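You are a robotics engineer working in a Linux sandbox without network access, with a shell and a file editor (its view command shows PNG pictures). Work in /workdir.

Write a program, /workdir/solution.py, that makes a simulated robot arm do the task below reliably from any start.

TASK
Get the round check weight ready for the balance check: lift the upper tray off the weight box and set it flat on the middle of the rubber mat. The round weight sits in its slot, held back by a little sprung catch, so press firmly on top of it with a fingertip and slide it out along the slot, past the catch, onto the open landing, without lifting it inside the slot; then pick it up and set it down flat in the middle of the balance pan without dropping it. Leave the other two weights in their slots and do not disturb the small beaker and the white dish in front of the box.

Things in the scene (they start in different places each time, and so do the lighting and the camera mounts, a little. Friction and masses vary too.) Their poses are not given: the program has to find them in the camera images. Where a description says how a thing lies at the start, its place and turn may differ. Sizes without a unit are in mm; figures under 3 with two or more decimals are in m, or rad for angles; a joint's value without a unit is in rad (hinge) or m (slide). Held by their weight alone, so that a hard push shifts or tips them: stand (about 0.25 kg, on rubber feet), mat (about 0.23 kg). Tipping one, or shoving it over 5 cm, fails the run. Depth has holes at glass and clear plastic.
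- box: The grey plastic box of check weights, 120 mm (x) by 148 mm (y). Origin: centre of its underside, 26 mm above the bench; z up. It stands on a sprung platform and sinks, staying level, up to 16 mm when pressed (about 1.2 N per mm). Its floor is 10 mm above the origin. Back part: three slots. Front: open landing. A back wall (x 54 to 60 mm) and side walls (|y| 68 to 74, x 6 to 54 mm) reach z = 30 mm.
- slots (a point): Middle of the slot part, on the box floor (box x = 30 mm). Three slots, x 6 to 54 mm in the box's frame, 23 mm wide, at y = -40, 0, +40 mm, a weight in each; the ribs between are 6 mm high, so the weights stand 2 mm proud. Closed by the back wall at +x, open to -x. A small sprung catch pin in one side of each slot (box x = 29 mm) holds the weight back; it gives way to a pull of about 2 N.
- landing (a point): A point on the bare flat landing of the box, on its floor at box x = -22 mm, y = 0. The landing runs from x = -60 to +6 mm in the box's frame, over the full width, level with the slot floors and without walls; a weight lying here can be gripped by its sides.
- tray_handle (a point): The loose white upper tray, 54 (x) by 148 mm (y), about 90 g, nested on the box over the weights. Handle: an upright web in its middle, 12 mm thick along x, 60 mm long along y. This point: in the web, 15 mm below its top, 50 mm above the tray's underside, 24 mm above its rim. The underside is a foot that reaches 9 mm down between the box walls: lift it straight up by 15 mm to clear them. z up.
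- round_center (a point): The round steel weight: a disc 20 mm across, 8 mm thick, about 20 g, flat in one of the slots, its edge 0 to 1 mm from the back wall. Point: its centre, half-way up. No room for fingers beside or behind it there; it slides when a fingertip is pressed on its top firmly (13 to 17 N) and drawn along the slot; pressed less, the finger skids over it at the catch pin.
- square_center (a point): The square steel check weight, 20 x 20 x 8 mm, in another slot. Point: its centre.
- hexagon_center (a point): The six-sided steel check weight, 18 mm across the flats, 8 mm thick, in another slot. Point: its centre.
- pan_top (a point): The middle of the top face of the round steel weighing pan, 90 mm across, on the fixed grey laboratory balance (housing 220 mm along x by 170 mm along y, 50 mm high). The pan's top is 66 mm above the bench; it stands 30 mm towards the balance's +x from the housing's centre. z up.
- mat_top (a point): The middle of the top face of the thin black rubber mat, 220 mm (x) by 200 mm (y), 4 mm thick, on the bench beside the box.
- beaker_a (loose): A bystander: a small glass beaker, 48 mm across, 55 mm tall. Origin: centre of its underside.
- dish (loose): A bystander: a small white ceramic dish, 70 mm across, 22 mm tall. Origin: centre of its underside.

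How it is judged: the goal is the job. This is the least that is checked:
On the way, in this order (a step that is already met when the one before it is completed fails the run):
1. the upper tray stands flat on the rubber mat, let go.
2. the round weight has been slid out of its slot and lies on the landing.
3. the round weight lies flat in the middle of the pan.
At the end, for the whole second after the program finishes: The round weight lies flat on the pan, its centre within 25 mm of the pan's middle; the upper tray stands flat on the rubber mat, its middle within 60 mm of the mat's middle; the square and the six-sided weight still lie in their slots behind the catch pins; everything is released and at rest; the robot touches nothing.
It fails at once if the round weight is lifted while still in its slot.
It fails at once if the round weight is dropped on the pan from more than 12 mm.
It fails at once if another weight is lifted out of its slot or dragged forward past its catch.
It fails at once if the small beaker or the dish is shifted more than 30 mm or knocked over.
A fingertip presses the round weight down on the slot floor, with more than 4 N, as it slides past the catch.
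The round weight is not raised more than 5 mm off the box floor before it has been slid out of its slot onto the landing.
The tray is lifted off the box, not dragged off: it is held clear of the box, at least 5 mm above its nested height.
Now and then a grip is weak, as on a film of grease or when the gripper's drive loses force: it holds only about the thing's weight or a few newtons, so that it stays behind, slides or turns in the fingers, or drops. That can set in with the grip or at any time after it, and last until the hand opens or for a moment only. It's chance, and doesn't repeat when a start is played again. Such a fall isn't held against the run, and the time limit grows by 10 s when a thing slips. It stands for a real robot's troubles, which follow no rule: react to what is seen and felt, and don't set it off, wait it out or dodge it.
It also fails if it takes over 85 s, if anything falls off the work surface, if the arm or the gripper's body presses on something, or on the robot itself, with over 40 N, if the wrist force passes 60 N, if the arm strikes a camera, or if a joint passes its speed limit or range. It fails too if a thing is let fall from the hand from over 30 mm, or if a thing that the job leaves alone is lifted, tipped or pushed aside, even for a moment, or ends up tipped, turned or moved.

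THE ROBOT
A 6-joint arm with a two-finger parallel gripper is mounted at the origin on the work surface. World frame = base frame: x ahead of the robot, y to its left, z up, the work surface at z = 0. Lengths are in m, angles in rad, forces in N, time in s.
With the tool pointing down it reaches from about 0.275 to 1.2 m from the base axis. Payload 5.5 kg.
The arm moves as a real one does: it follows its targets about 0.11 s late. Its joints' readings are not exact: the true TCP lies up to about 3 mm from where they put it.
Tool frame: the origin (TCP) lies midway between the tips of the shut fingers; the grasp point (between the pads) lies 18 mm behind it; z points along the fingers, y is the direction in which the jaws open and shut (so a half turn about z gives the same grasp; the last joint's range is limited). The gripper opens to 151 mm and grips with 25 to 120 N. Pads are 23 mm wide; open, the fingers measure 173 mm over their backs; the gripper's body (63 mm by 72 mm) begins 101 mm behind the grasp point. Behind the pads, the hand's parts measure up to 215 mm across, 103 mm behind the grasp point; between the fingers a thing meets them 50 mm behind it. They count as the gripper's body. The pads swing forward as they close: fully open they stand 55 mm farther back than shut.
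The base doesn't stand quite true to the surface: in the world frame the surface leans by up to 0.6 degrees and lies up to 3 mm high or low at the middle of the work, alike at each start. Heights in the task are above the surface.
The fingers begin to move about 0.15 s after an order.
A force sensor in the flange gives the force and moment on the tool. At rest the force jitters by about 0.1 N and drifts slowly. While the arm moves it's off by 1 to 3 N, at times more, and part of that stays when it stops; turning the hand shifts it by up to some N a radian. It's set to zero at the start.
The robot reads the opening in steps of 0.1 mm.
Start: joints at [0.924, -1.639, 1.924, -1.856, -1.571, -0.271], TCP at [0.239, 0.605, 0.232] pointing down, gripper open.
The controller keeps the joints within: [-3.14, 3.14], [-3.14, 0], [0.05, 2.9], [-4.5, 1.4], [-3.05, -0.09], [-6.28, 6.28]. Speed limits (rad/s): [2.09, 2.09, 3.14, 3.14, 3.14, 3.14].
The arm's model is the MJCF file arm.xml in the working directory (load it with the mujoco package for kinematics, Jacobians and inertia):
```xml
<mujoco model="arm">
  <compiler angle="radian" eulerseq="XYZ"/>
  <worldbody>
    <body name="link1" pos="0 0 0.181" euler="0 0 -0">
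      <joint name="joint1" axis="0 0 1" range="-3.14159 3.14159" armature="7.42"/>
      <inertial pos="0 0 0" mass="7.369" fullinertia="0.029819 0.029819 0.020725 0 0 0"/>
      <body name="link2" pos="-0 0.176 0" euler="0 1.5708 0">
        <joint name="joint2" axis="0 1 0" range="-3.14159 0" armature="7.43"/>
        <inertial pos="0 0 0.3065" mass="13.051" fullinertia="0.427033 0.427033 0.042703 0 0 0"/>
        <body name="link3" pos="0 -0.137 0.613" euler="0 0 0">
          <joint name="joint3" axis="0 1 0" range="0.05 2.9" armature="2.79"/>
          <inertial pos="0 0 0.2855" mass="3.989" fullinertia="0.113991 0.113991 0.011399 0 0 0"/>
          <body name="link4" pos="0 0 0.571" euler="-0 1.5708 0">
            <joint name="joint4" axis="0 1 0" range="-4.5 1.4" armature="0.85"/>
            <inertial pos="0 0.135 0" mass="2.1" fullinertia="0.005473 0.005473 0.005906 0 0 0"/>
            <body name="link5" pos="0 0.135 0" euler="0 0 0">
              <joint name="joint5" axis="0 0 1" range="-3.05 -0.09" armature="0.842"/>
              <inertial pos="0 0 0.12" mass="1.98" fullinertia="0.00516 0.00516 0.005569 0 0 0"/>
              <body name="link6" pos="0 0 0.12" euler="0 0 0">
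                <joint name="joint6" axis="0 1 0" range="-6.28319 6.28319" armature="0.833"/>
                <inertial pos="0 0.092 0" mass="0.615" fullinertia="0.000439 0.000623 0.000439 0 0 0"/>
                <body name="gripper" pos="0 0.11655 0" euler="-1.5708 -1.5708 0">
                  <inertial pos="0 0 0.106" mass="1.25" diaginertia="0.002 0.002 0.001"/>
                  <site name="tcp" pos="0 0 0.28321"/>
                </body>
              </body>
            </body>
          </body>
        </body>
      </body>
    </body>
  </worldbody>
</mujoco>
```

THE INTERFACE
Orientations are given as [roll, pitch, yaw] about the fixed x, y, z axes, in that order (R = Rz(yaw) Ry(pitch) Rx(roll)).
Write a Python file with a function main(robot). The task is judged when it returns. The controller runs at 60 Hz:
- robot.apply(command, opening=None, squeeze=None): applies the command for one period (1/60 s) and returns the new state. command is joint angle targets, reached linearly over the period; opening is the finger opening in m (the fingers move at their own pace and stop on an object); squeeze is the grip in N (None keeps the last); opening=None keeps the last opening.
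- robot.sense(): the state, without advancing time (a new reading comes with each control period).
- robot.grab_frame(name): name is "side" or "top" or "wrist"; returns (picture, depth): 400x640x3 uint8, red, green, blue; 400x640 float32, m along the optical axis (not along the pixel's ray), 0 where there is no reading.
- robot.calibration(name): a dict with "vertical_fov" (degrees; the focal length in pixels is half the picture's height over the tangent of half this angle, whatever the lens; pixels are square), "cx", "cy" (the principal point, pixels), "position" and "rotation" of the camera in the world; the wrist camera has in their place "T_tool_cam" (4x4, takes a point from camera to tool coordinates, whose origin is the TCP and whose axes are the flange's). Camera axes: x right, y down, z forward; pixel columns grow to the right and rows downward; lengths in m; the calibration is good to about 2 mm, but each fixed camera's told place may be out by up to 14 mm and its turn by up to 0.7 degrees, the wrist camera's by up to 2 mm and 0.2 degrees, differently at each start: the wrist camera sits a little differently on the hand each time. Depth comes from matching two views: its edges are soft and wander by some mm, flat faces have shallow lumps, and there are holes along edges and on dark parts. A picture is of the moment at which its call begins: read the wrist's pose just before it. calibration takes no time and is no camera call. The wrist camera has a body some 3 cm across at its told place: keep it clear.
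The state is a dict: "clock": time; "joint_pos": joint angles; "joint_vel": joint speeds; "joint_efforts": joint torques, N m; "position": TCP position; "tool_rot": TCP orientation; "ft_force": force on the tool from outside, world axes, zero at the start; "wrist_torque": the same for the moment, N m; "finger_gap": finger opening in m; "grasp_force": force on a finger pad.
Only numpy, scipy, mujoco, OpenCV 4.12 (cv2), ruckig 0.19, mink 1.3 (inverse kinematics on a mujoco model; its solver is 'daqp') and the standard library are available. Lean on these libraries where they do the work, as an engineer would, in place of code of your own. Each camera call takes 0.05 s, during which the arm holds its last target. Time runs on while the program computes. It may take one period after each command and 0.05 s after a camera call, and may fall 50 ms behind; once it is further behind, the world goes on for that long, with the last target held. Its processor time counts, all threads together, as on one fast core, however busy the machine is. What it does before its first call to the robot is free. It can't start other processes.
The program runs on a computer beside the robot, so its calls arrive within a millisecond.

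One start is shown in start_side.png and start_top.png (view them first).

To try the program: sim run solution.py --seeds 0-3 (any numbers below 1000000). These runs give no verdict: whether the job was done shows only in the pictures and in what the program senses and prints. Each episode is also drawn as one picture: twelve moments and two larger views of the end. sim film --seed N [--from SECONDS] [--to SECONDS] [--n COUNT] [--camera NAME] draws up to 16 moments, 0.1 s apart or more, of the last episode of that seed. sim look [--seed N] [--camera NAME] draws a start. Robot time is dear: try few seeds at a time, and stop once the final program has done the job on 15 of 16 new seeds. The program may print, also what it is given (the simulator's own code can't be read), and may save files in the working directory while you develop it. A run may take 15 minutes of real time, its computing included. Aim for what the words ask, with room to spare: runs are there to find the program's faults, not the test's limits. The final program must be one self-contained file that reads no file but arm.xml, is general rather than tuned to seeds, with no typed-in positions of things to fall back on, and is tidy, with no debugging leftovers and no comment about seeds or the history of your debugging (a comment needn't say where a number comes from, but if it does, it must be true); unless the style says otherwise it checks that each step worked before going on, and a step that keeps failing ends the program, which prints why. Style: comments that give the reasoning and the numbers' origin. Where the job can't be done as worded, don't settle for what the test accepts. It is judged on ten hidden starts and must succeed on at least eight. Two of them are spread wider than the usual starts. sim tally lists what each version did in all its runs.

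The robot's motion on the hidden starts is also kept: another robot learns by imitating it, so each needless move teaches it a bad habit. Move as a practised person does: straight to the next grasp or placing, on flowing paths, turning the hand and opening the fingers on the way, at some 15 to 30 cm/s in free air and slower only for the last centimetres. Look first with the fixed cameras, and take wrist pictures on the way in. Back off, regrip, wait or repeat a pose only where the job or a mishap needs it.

View /workdir/start_side.png

View /workdir/start_top.png

```bash
cd /workdir; ls -la; cat arm.xml | head -5; sim --help; sim run --help; sim film --help; sim look --help; nproc; python -V
```

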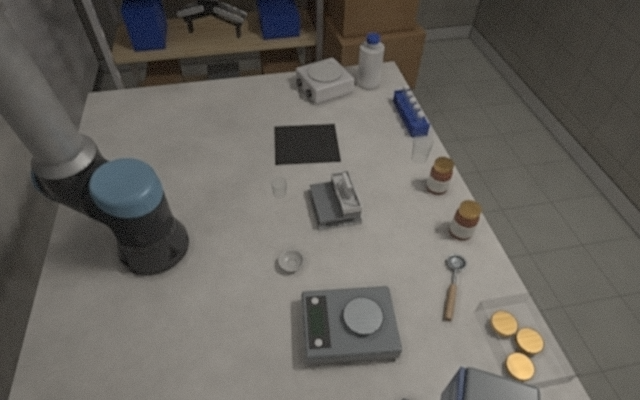

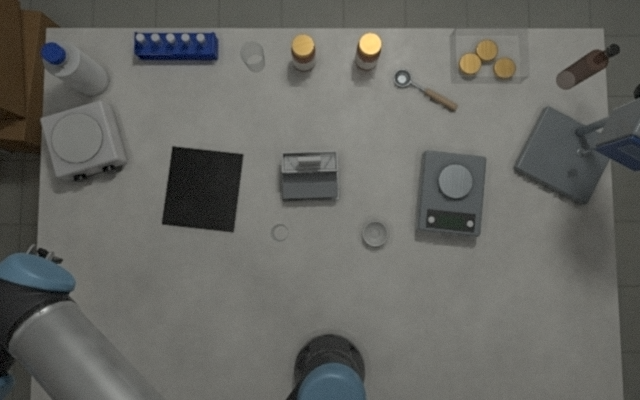

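```text
total 676
drwxr-xr-x  3 agent agent   4096 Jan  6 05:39 .
drwxr-xr-x 23 root  root    4096 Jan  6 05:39 ..
-rw-r--r--  1 agent agent   1917 Jan  1  1970 arm.xml
drwxr-xr-x  2 agent agent   4096 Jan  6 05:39 pics
-rw-r--r--  1 agent agent 348512 Jan  1  1970 start_side.png
-rw-r--r--  1 agent agent 321200 Jan  1  1970 start_top.png
<mujoco model="arm">
  <compiler angle="radian" eulerseq="XYZ"/>
  <worldbody>
    <body name="link1" pos="0 0 0.181" euler="0 0 -0">
      <joint name="joint1" axis="0 0 1" range="-3.14159 3.14159" armature="7.42"/>
usage: sim [-h] {run,look,film,tally} ...

positional arguments:
  {run,look,film,tally}

options:
  -h, --help            show this help message and exit
usage: sim run [-h] [--seeds SEEDS] [--film] program

positional arguments:
  program

options:
  -h, --help     show this help message and exit
  --seeds SEEDS
  --film
usage: sim film [-h] [--seed SEED] [--from START] [--to STOP] [--n N]
                [--camera CAMERA]

options:
  -h, --help       show this help message and exit
  --seed SEED
  --from START
  --to STOP
  --n N
  --camera CAMERA
usage: sim look [-h] [--seed SEED] [--camera CAMERA]

options:
  -h, --help       show this help message and exit
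  --seed SEED
  --camera CAMERA
4
Python 3.13.15
```

```bash
cd /workdir; mkdir -p d; cat > cap.py <<'E'
import numpy as np, pickle, os, time
def main(robot):
    out={}
    for n in ("top","side","wrist"):
        out[n]=robot.grab_frame(n); out[n+"_cal"]=robot.calibration(n)
    out["top2"]=robot.grab_frame("top")
    out["s"]=robot.sense()
    k=len([f for f in os.listdir("d") if f.startswith("cap")])
    pickle.dump(out,open(f"d/cap{k}.pkl","wb"))
    if k==0:
        print(out["s"]); [print(n,out[n+"_cal"]) for n in ("top","side","wrist")]
E
sim run cap.py --seeds 0-7; ls d pics; sim look --seed 0 --camera wrist
```

```text
seed 0: ran (1.5 s)
  peaks (forces smoothed over 0.04 s; joint_speed as a share of its limit): {'wrist_N': 0.03, 'joint_speed': 0.0}
seed 1: ran (1.5 s)
  peaks (forces smoothed over 0.04 s; joint_speed as a share of its limit): {'wrist_N': 0.03, 'joint_speed': 0.0}
seed 2: ran (1.5 s)
  peaks (forces smoothed over 0.04 s; joint_speed as a share of its limit): {'wrist_N': 0.03, 'joint_speed': 0.0}
seed 3: ran (1.5 s)
  peaks (forces smoothed over 0.04 s; joint_speed as a share of its limit): {'wrist_N': 0.03, 'joint_speed': 0.0}
  printed:
    {'clock': 0.2, 'joint_pos': array([ 0.92400004, -1.638698  ,  1.9241993 , -1.85630192, -1.57079836,
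           -0.27100071]), 'joint_vel': array([ 7.23628174e-05, -1.30462976e-04,  2.61906947e-04,  6.43568716e-04,
           -7.53934382e-05, -3.77733015e-04]), 'joint_efforts': array([ 1.43716021e-01, -4.11678881e+01, -4.69839382e+01, -4.50879407e+00,
           -2.77024389e-02,  2.64009285e-02]), 'position': array([0.23857212, 0.60465364, 0.23201032]), 'tool_rot': array([ 3.14158954e+00, -3.58399017e-06,  1.19500075e+00]), 'ft_force': array([ 0.01219057, -0.1671495 ,  0.06496305]), 'wrist_torque': array([-0.00755077,  0.00293107, -0.0054019 ]), 'grasp_force': 0.0, 'finger_gap': 0.150792}
    top {'vertical_fov': 47.84599130837708, 'cx': 325.410738360876, 'cy': 201.40766516686165, 'position': array([ 0.38624483, -0.00376438,  1.25644331]), 'rotation': array([-3.09219515,  0.01069771, -1.55554306])}
    side {'vertical_fov': 50.04116167372423, 'cx': 313.4179162688944, 'cy': 200.87762234341784, 'position': array([ 0.30755217, -0.7725694 ,  0.96732316]), 'rotation': array([-2.39350965, -0.01280903, -0.17123054])}
    wrist {'vertical_fov': 58.285154614248235, 'cx': 323.20448383416834, 'cy': 206.56135246118873, 'T_tool_cam': array([[ 0.00142126, -0.93207106, -0.36227272,  0.09719995],
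           [ 0.99999765,  0.00191879, -0.00101357,  0.02455086],
           [ 0.00163984, -0.36227042,  0.93207159, -0.22399206],
           [ 0.        ,  0.        ,  0.        ,  1.        ]])}
seed 4: ran (1.5 s)
  peaks (forces smoothed over 0.04 s; joint_speed as a share of its limit): {'wrist_N': 0.03, 'joint_speed': 0.0}
seed 5: ran (1.5 s)
  peaks (forces smoothed over 0.04 s; joint_speed as a share of its limit): {'wrist_N': 0.03, 'joint_speed': 0.0}
seed 6: ran (1.5 s)
  peaks (forces smoothed over 0.04 s; joint_speed as a share of its limit): {'wrist_N': 0.03, 'joint_speed': 0.0}
seed 7: ran (1.5 s)
  peaks (forces smoothed over 0.04 s; joint_speed as a share of its limit): {'wrist_N': 0.03, 'joint_speed': 0.0}
8 run
d:
cap0.pkl
cap1.pkl
cap2.pkl
cap3.pkl
cap4.pkl
cap5.pkl
cap6.pkl
cap7.pkl

pics:
picture: /workdir/pics/look_1.png
```

```bash
cd /workdir; cat > v.py <<'E'
import pickle,numpy as np,cv2
D=[pickle.load(open(f"d/cap{k}.pkl","rb")) for k in range(8)]
ims=[d["top"][0][:,:,::-1] for d in D]
cv2.imwrite("pics/a.png",np.vstack([np.hstack(ims[i:i+2]) for i in range(0,8,2)]))
for d in D: print(d["top_cal"]["position"],d["top_cal"]["rotation"],d["top_cal"]["vertical_fov"],d["wrist_cal"]["T_tool_cam"][:3,3],d["wrist_cal"]["T_tool_cam"][:3,2], d["s"]["joint_pos"])
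from scipy.spatial.transform import Rotation as Ro
def cloud(dep,c):
    f=200/np.tan(np.radians(c["vertical_fov"])/2)
    v,u=np.mgrid[:400,:640]
    P=np.dstack([(u-c["cx"])/f*dep,(v-c["cy"])/f*dep,dep])
    return P@Ro.from_euler("xyz",c["rotation"]).as_matrix().T+c["position"]
o=[]
for d in D[:2]:
    P=cloud(d["top"][1],d["top_cal"])
    h=cv2.applyColorMap(np.clip((P[...,2]+.02)/.13*255,0,255).astype(np.uint8),cv2.COLORMAP_TURBO); h[d["top"][1]==0]=0
    o.append(np.hstack([cv2.resize(x[100:300,130:530],None,fx=2.2,fy=2.2,interpolation=cv2.INTER_NEAREST) for x in (d["top"][0][:,:,::-1],h)]))
cv2.imwrite("pics/b.png",np.vstack(o))
E
python v.py
```

View /workdir/pics/a.png

View /workdir/pics/b.png

View /workdir/pics/look_1.png

```text
[ 0.38624483 -0.00376438  1.25644331] [-3.09219515  0.01069771 -1.55554306] 47.84599130837708 [ 0.09719995  0.02455086 -0.22399206] [-0.36227272 -0.00101357  0.93207159] [ 0.92400004 -1.638698    1.9241993  -1.85630192 -1.57079836 -0.27100071]
[0.36399646 0.00820711 1.23958698] [-3.05228739  0.011108   -1.56539362] 47.84599130837708 [ 0.09720031  0.02454849 -0.22399234] [-0.36227272 -0.00101357  0.93207159] [ 0.92400298 -1.63869989  1.92419981 -1.85629968 -1.57079682 -0.2709999 ]
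[0.35349543 0.03214172 1.21534169] [-3.04851832 -0.01027081 -1.55620074] 47.84599130837708 [ 0.09720019  0.02454959 -0.22399233] [-0.36227272 -0.00101357  0.93207159] [ 0.92399948 -1.63869721  1.92420162 -1.85629985 -1.57080069 -0.27100009]
[ 3.58313664e-01 -4.41107871e-04  1.22521351e+00] [-3.05198381  0.04265349 -1.56958993] 47.84599130837708 [ 0.09720052  0.02455566 -0.22399457] [-0.36227272 -0.00101357  0.93207159] [ 0.92400204 -1.63870118  1.92420021 -1.85630186 -1.57079743 -0.27099955]
[0.37179778 0.00160717 1.23535725] [-3.05380676  0.01375976 -1.603329  ] 47.84599130837708 [ 0.09720025  0.02454791 -0.22399207] [-0.36227272 -0.00101357  0.93207159] [ 0.92399943 -1.63870071  1.92420096 -1.85630125 -1.57080157 -0.27099955]
[0.361447   0.00828719 1.24544395] [-3.06044489  0.0039443  -1.58308881] 47.84599130837708 [ 0.0972005   0.02455515 -0.22399441] [-0.36227272 -0.00101357  0.93207159] [ 0.92400061 -1.63869893  1.92420028 -1.85630169 -1.57080088 -0.27099901]
[0.34975788 0.01545359 1.21793776] [-3.03127124 -0.00731789 -1.54925172] 47.84599130837708 [ 0.09720001  0.02454965 -0.2239919 ] [-0.36227272 -0.00101357  0.93207159] [ 0.92399943 -1.6386986   1.92419919 -1.85629811 -1.57079845 -0.27099767]
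[0.33633224 0.0070158  1.22561781] [-3.02811901  0.0231672  -1.53727966] 47.84599130837708 [ 0.09719951  0.02454834 -0.22399037] [-0.36227272 -0.00101357  0.93207159] [ 0.9239994  -1.63869968  1.9241966  -1.85630056 -1.57080134 -0.27099812]
```

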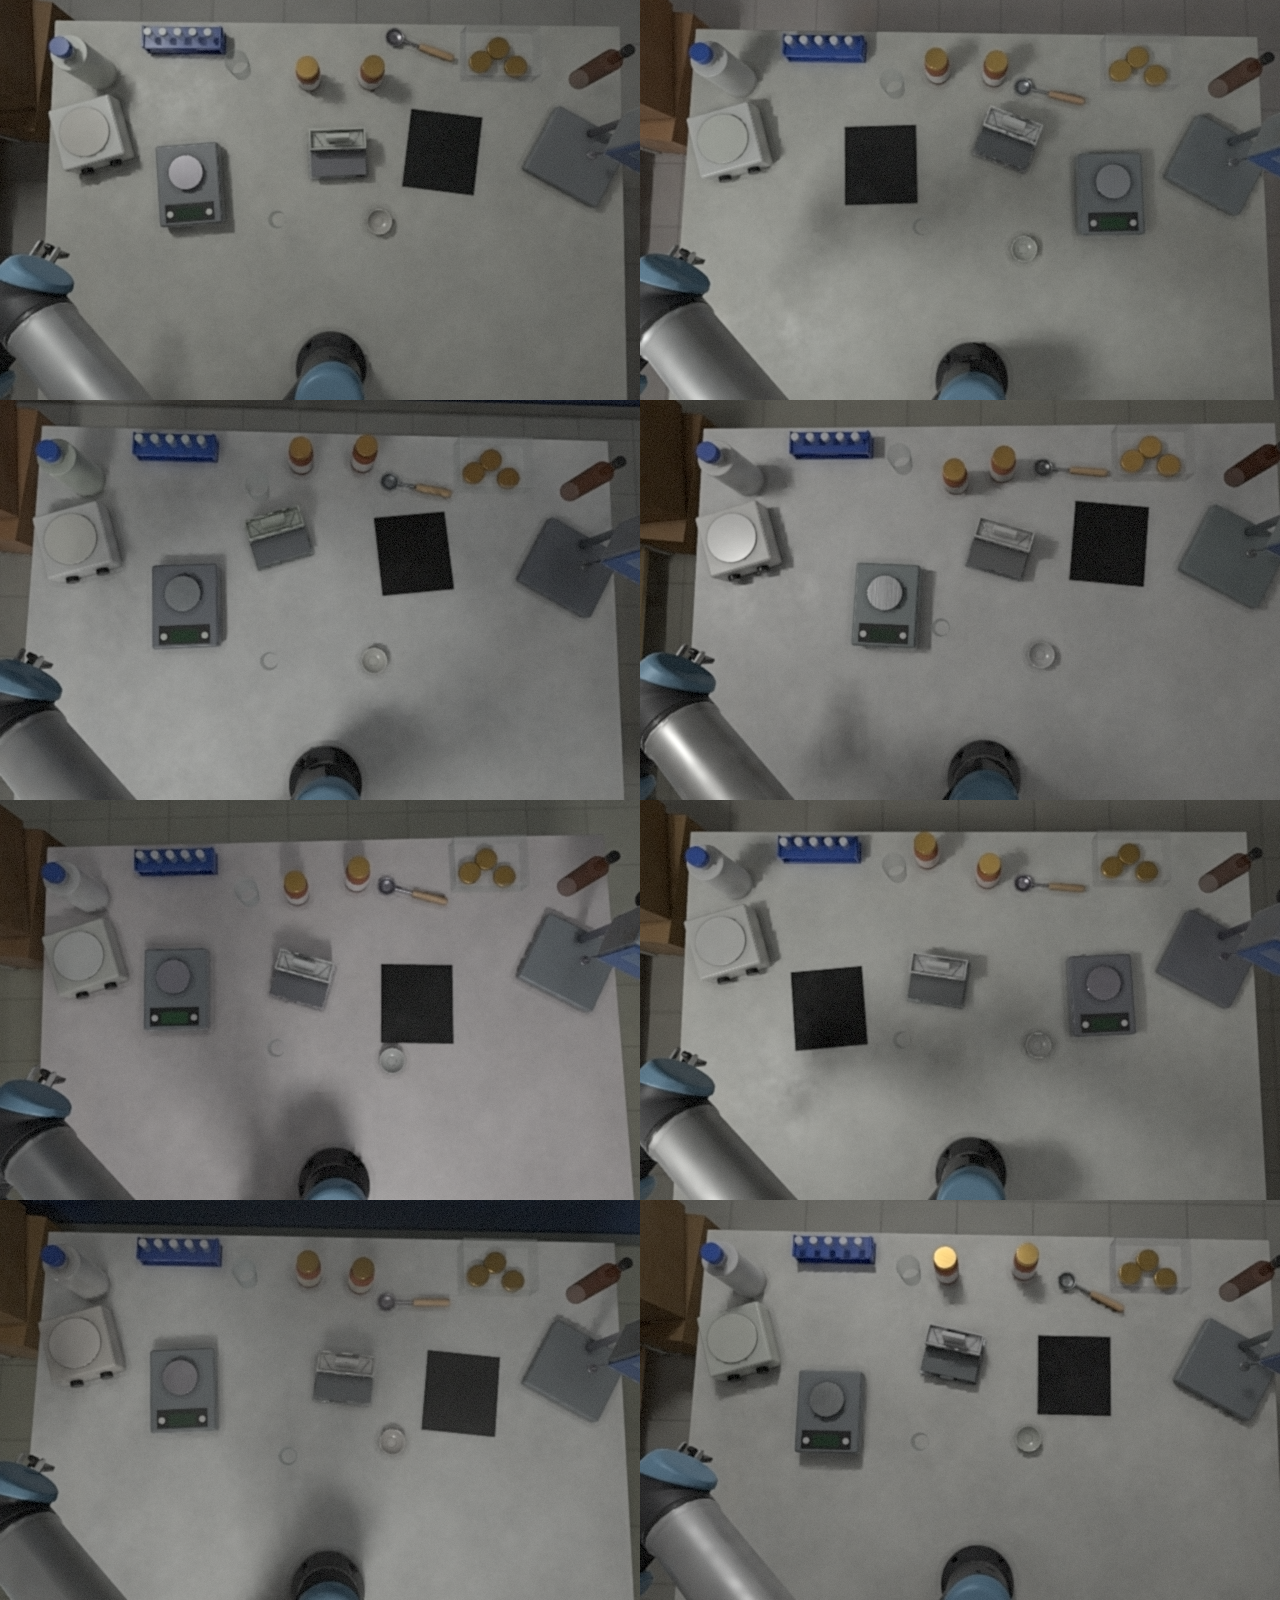

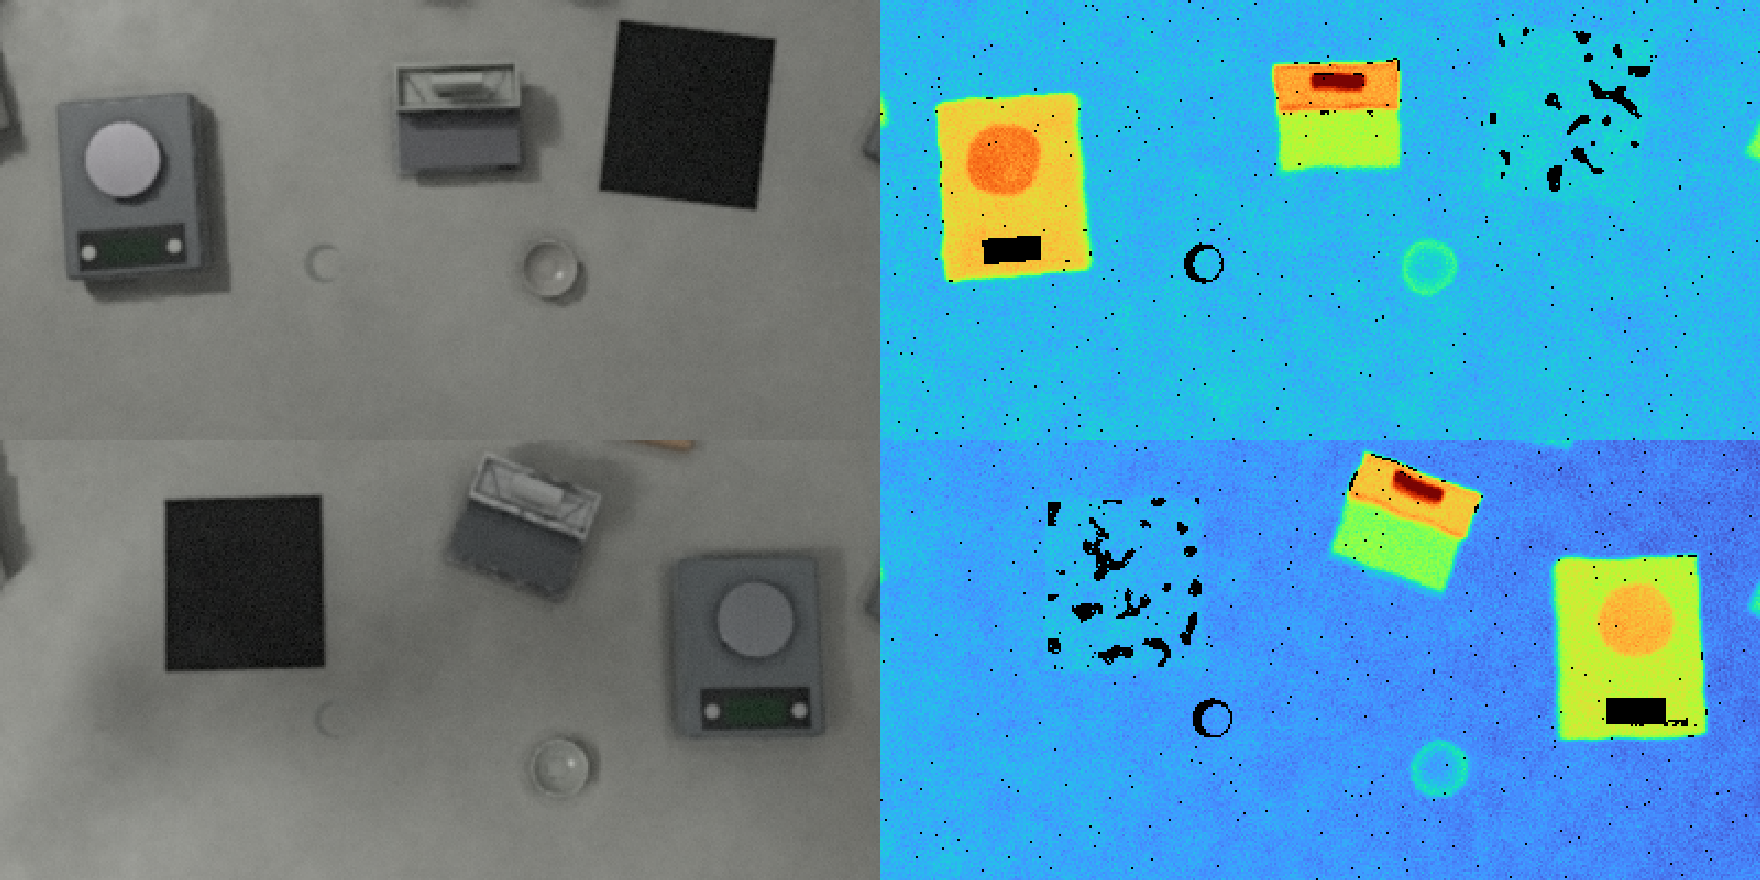

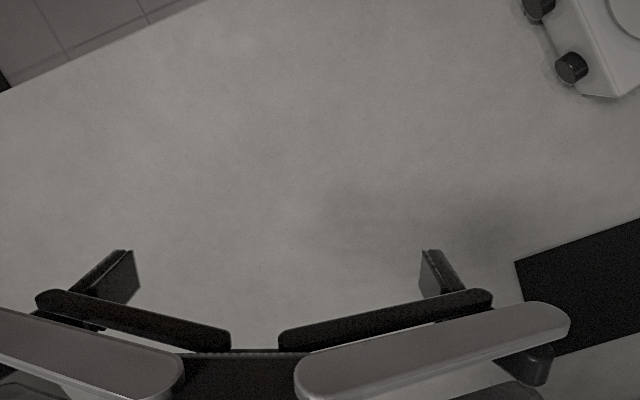

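```bash
cd /workdir; cat > base.py <<'E'
import cv2, mink, mujoco, numpy as np, ruckig
from scipy.spatial.transform import Rotation
cv2.setNumThreads(1)
DT=1/60
def rot(rpy): return Rotation.from_euler("xyz",rpy).as_matrix()
def turn(a): return np.array([[np.cos(a),-np.sin(a)],[np.sin(a),np.cos(a)]])
class View:
    def __init__(s,rgb,depth,cal,state=None):
        s.rgb,s.depth=rgb,depth
        s.f=200/np.tan(np.radians(cal["vertical_fov"])/2); s.c=np.array([cal["cx"],cal["cy"]])
        if "T_tool_cam" in cal:
            R=rot(state["tool_rot"]);T=cal["T_tool_cam"]
            s.R=R@T[:3,:3]; s.p=state["position"]+R@T[:3,3]
        else: s.R=rot(cal["rotation"]); s.p=np.array(cal["position"])
    def cloud(s,step=1):
        v,u=np.mgrid[:400:step,:640:step]; d=s.depth[::step,::step]
        P=np.dstack([(u-s.c[0])/s.f*d,(v-s.c[1])/s.f*d,d])@s.R.T+s.p
        P[d==0]=np.nan
        return P
    def pixel(s,P):
        q=(P-s.p)@s.R
        return q[...,:2]/q[...,2:]*s.f+s.c
    def on_level(s,uv,z):
        r=np.concatenate([(uv-s.c)/s.f,np.ones(uv.shape[:-1]+(1,))],-1)@s.R.T
        return s.p+r*((z-s.p[2])/r[...,2:])
def fit_plane(P):
    P=P[np.isfinite(P[:,2])&(abs(P[:,2])<.04)]
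    A=np.c_[P[:,:2],np.ones(len(P))]; c=np.array([0,0,np.median(P[:,2])])
    for tol in (.015,.008,.004,.003):
        k=abs(A@c-P[:,2])<tol; c=np.linalg.lstsq(A[k],P[k,2],rcond=None)[0]
    return c
def blobs(mask,least):
    n,lab,st,_=cv2.connectedComponentsWithStats(mask.astype(np.uint8),connectivity=4)
    return [lab==i for i in range(1,n) if st[i,4]>=least]
def rect(xy):
    c,(a,b),t=cv2.minAreaRect(xy.astype(np.float32)); t=np.radians(t)
    if a>b: a,b,t=b,a,t+np.pi/2
    return np.array(c),a,b,t
def survey(v):
    P=v.cloud(); pl=fit_plane(P[::4,::4].reshape(-1,3)); h=P[...,2]-P[...,:2]@pl[:2]-pl[2]
    op=lambda m:cv2.morphologyEx(cv2.morphologyEx(m.astype(np.uint8),cv2.MORPH_CLOSE,np.ones((2,2))),cv2.MORPH_OPEN,np.ones((3,3)))>0
    out={}
    for m in blobs(h>.02,1000):
        c,a,b,t=rect(P[m][:,:2]); 
        hi=m&(h>.095)
        if abs(a-.12)<.02 and abs(b-.148)<.02 and hi.sum()>20:
            d=P[hi][:,:2].mean(0)-c
            if d@[np.cos(t),np.sin(t)]<0:t+=np.pi
            out["box"]=np.r_[c,(t+np.pi)%(2*np.pi)-np.pi,a,b]
        hi=m&(abs(h-.066)<.007)
        if abs(a-.17)<.02 and abs(b-.22)<.02 and abs(np.median(h[m])-.05)<.006: out["pan"]=P[hi][:,:2].mean(0)
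    g=cv2.blur(v.rgb.mean(2),(3,3))
    for m in blobs(g<.45*np.median(g),3000):
        c,a,b,t=rect(v.on_level(np.argwhere(m)[:,::-1],pl@[.5,0,1]+.004)[:,:2])
        if abs(a-.2)<.02 and abs(b-.22)<.02: out["mat"]=np.r_[c,t]
    out["pl"]=pl
    return out
class Arm:
    def __init__(s,robot):
        s.model=mujoco.MjModel.from_xml_path("arm.xml"); s.cfg=mink.Configuration(s.model)
        s.task=mink.FrameTask("tcp","site",1.,1.)
        s.robot=robot; s.s=robot.sense(); s.cfg.update(s.s["joint_pos"])
        s.base=np.r_[s.s["position"],s.s["tool_rot"][2]]; s.strokes=[]; s.t=0; s.open=None; s.sq=None; s.log=[]
    def goal(s): return s.base+sum(k[0] for k in s.strokes)
    def go(s,p,v=.28,a=.9):
        d=np.array(p)-s.goal(); L=max(np.linalg.norm(d[:3]),.2*abs(d[3]),1e-6)
        i=ruckig.InputParameter(1); i.target_position=[L]; i.max_velocity=[v]; i.max_acceleration=[a]; i.max_jerk=[6.]
        tr=ruckig.Trajectory(1); ruckig.Ruckig(1).calculate(i,tr); s.strokes.append((d,L,tr,s.t))
    def left(s): return max([k[3]+k[2].duration-s.t for k in s.strokes],default=0)
    def step(s):
        s.t+=DT
        s.cmd=p=s.base+sum(d*tr.at_time(min(s.t-t0,tr.duration))[0][0]/L for d,L,tr,t0 in s.strokes)
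        s.task.set_target(mink.SE3.from_rotation_and_translation(mink.SO3.from_rpy_radians(np.pi,0,p[3]),p[:3]))
        for _ in range(2): s.cfg.integrate_inplace(mink.solve_ik(s.cfg,[s.task],1.,"daqp",1e-9),1.)
        s.s=s.robot.apply(s.cfg.q,s.open,s.sq)
        s.log.append(np.r_[s.s["clock"],p,s.s["position"],s.s["ft_force"],s.s["finger_gap"],s.s["grasp_force"]])
    def run(s,early=0):
        while s.left()>early: s.step()
    def wait(s,t):
        for _ in range(round(t/DT)): s.step()
    def stop(s): s.base=s.cmd.copy(); s.strokes=[]
E
cat > t.py <<'E'
from base import *
import pickle,time
np.set_printoptions(precision=4,suppress=True)
for k in range(8):
    d=pickle.load(open(f"d/cap{k}.pkl","rb")); t=time.time(); print(survey(View(*d["top"],d["top_cal"])),time.time()-t)
E
python t.py
cat > ex1.py <<'E'
import sys; sys.path.insert(0,"/workdir")
from base import *
import pickle
def main(robot):
    A=Arm(robot); F=[]
    def shot(tag,n="wrist"):
        s=robot.sense(); F.append((tag,*robot.grab_frame(n),robot.calibration(n),s)); return View(*F[-1][1:])
    S=survey(shot("top","top")); print(S)
    bx=S["box"]; yaw=bx[2]+np.pi/2
    B=lambda x,y,z,w=yaw:np.r_[bx[:2]+turn(bx[2])@[x,y],z,w]
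    A.open=.05
    A.go(B(.03,0,.17)); A.run(.3); shot("mov"); A.run(); A.wait(.4); v=shot("still")
    P=v.cloud(); pl=fit_plane(P[::4,::4].reshape(-1,3)); h=P[...,2]-P[...,:2]@pl[:2]-pl[2]
    m=(abs(h-.112)<.005)&(np.linalg.norm(P[...,:2]-B(.03,0,0)[:2],axis=2)<.07)
    c,a,b,t=rect(P[m][:,:2]); zt=np.median(P[m][:,2]); print(pl,c,a,b,t,zt,B(.03,0,0))
    bx[:2]=c-turn(bx[2])@[.03,0]; z0=zt-.112
    A.go(B(.03,0,zt-.03),.15); A.run(); A.open=0; A.sq=40; A.wait(1); shot("grip")
    A.go(B(.03,0,zt+.0),.15); A.run(); A.wait(.3);shot("lifted")
    mt=S["mat"]
    A.go([*mt[:2],zt,yaw]); A.run(); shot("overmat"); A.go([*mt[:2],zt-.03-.043+.008,yaw]); A.run(); A.wait(.2)
    f0=A.s["ft_force"][2]; A.go([*mt[:2],zt-.03-.043-.008,yaw],.015)
    while A.left()>0 and A.s["ft_force"][2]-f0<3: A.step()
    A.stop(); A.wait(.4); print("touch",A.s["position"][2]-zt,A.s["ft_force"]); A.open=.05; A.wait(.7)
    A.go([*mt[:2],.15,yaw]); A.run(); shot("placed"); A.open=0
    A.go(B(.03,0,.12)); A.run(); A.wait(.3); shot("box120")
    A.go(B(.03,-.03,.085)); A.run(); A.wait(.3); shot("box85")
    A.go(B(.03,0,.085,yaw+np.pi/2)); A.run(); A.wait(.3); shot("box85t")
    # press on the bare landing: stiffness, height of the shut tips
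    A.go(B(-.025,0,z0+.046,yaw));A.run();A.wait(.3); A.go(B(-.025,0,z0+.026),.02);A.run();A.wait(.5);shot("press"); shot("side","side")
    A.go(B(-.025,0,.13));A.run()
    A.go([*S["pan"],.13,yaw]); A.run(); A.wait(.3); shot("pan")
    name="d/ex1_%d.pkl"%(abs(robot.calibration("top")["position"][0])*1e5); print(name,z0)
    pickle.dump((F,np.array(A.log),S),open(name,"wb"))
E
sim run ex1.py --seeds 0-1
```

```text
{'box': array([ 0.5829, -0.0211,  0.0559,  0.1341,  0.159 ]), 'pan': array([0.5162, 0.3792]), 'mat': array([ 0.5901, -0.3092,  1.4597]), 'pl': array([-0.0022,  0.0007,  0.0135])} 0.03416872024536133
{'box': array([ 0.6507, -0.0926, -0.3507,  0.1386,  0.1601]), 'pan': array([ 0.5229, -0.3635]), 'mat': array([0.5761, 0.2569, 1.5999]), 'pl': array([-0.0035,  0.0101,  0.0068])} 0.023501873016357422
{'box': array([0.6418, 0.1525, 0.3468, 0.14  , 0.1594]), 'pan': array([0.4755, 0.3877]), 'mat': array([ 0.6054, -0.2175,  1.6807]), 'pl': array([-0.0006,  0.0194, -0.0044])} 0.02296280860900879
{'box': array([ 0.6128, -0.0438, -0.2971,  0.1364,  0.1588]), 'pan': array([0.4848, 0.2575]), 'mat': array([ 0.6249, -0.3356,  1.4739]), 'pl': array([0.0034, 0.0131, 0.0062])} 0.028348922729492188
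{'pan': array([0.5551, 0.4146]), 'box': array([ 0.5476,  0.0793, -0.3089,  0.1325,  0.1598]), 'mat': array([ 0.4675, -0.2358,  1.5273]), 'pl': array([-0.0019,  0.0123, -0.0074])} 0.022690534591674805
{'box': array([ 0.5256,  0.0902, -0.1546,  0.1331,  0.1603]), 'pan': array([ 0.5042, -0.3546]), 'mat': array([0.4495, 0.392 , 1.6536]), 'pl': array([ 0.0006,  0.0101, -0.0074])} 0.022634506225585938
{'pan': array([0.5308, 0.3838]), 'box': array([ 0.5493, -0.0372, -0.0985,  0.1338,  0.1588]), 'mat': array([ 0.5164, -0.3555,  1.4878]), 'pl': array([0.004 , 0.0026, 0.0044])} 0.024498462677001953
{'box': array([ 0.6058,  0.0829, -0.1789,  0.1394,  0.1619]), 'pan': array([0.4625, 0.401 ]), 'mat': array([ 0.5562, -0.2523,  1.5685]), 'pl': array([ 0.0102,  0.0087, -0.0023])} 0.022965669631958008
seed 0: ran (24.78 s, 0.05 s of it while the program computed)
  peaks (forces smoothed over 0.04 s; joint_speed as a share of its limit): {'wrist_N': 43.47, 'joint_speed': 0.44}
  printed:
    {'box': array([ 0.65051156, -0.09267101, -0.34632493,  0.13867877,  0.16014791]), 'pan': array([ 0.52318092, -0.36290633]), 'mat': array([0.57608134, 0.25685608, 1.599888  ]), 'pl': array([-0.00364781,  0.01000103,  0.00685001])}
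    [-0.00174537  0.00513076  0.00590276] [ 0.65786076 -0.10962936] 0.05570042505860329 0.06808723509311676 1.8534940390106023 0.11638682461218064 [ 0.67873036 -0.1028543   0.          1.2244714 ]
    touch -0.06969301591635797 [-19.73287449  -6.90390052  37.95489045]
    d/ex1_36399.pkl 0.004386824612180637
seed 1: ran (24.4 s)
  peaks (forces smoothed over 0.04 s; joint_speed as a share of its limit): {'wrist_N': 49.92, 'joint_speed': 0.43}
  printed:
    {'box': array([0.64207077, 0.15247288, 0.34728453, 0.13958859, 0.15946038]), 'pan': array([0.47531317, 0.38804717]), 'mat': array([ 0.60538918, -0.21753216,  1.68073555]), 'pl': array([-0.0003316 ,  0.01938384, -0.00455259])}
    [0.00288441 0.00331542 0.00378722] [0.66482246 0.1329864 ] 0.06163893640041351 0.0676841288805008 2.615364738784341 0.11831195723617566 [0.67027978 0.16268325 0.         1.91808086]
    touch -0.07679952772229977 [-18.13866541  17.74482243  43.44651314]
    d/ex1_35349.pkl 0.006311957236175655
seed 0 drawn, picture: /workdir/pics/film_10_0.png
seed 1 drawn, picture: /workdir/pics/film_10_1.png
2 run
```

```bash
cd /workdir; cat > v.py <<'E'
import pickle,sys
from base import *
F,L,S=pickle.load(open(sys.argv[1],"rb"))
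ims=[]
for f in F[1:]:
    im=f[1][:,:,::-1].copy(); cv2.putText(im,f[0],(5,20),0,.7,(0,255,255),2); ims.append(im)
while len(ims)%3: ims.append(ims[0]*0)
cv2.imwrite("pics/a.png",np.vstack([np.hstack(ims[i:i+3]) for i in range(0,len(ims),3)]))
E
python v.py d/ex1_36399.pkl; python -c "import matplotlib"
```

View /workdir/pics/a.png

View /workdir/pics/film_10_0.png

```text
Traceback (most recent call last):
  File "<string>", line 1, in <module>
    import matplotlib
ModuleNotFoundError: No module named 'matplotlib'
```

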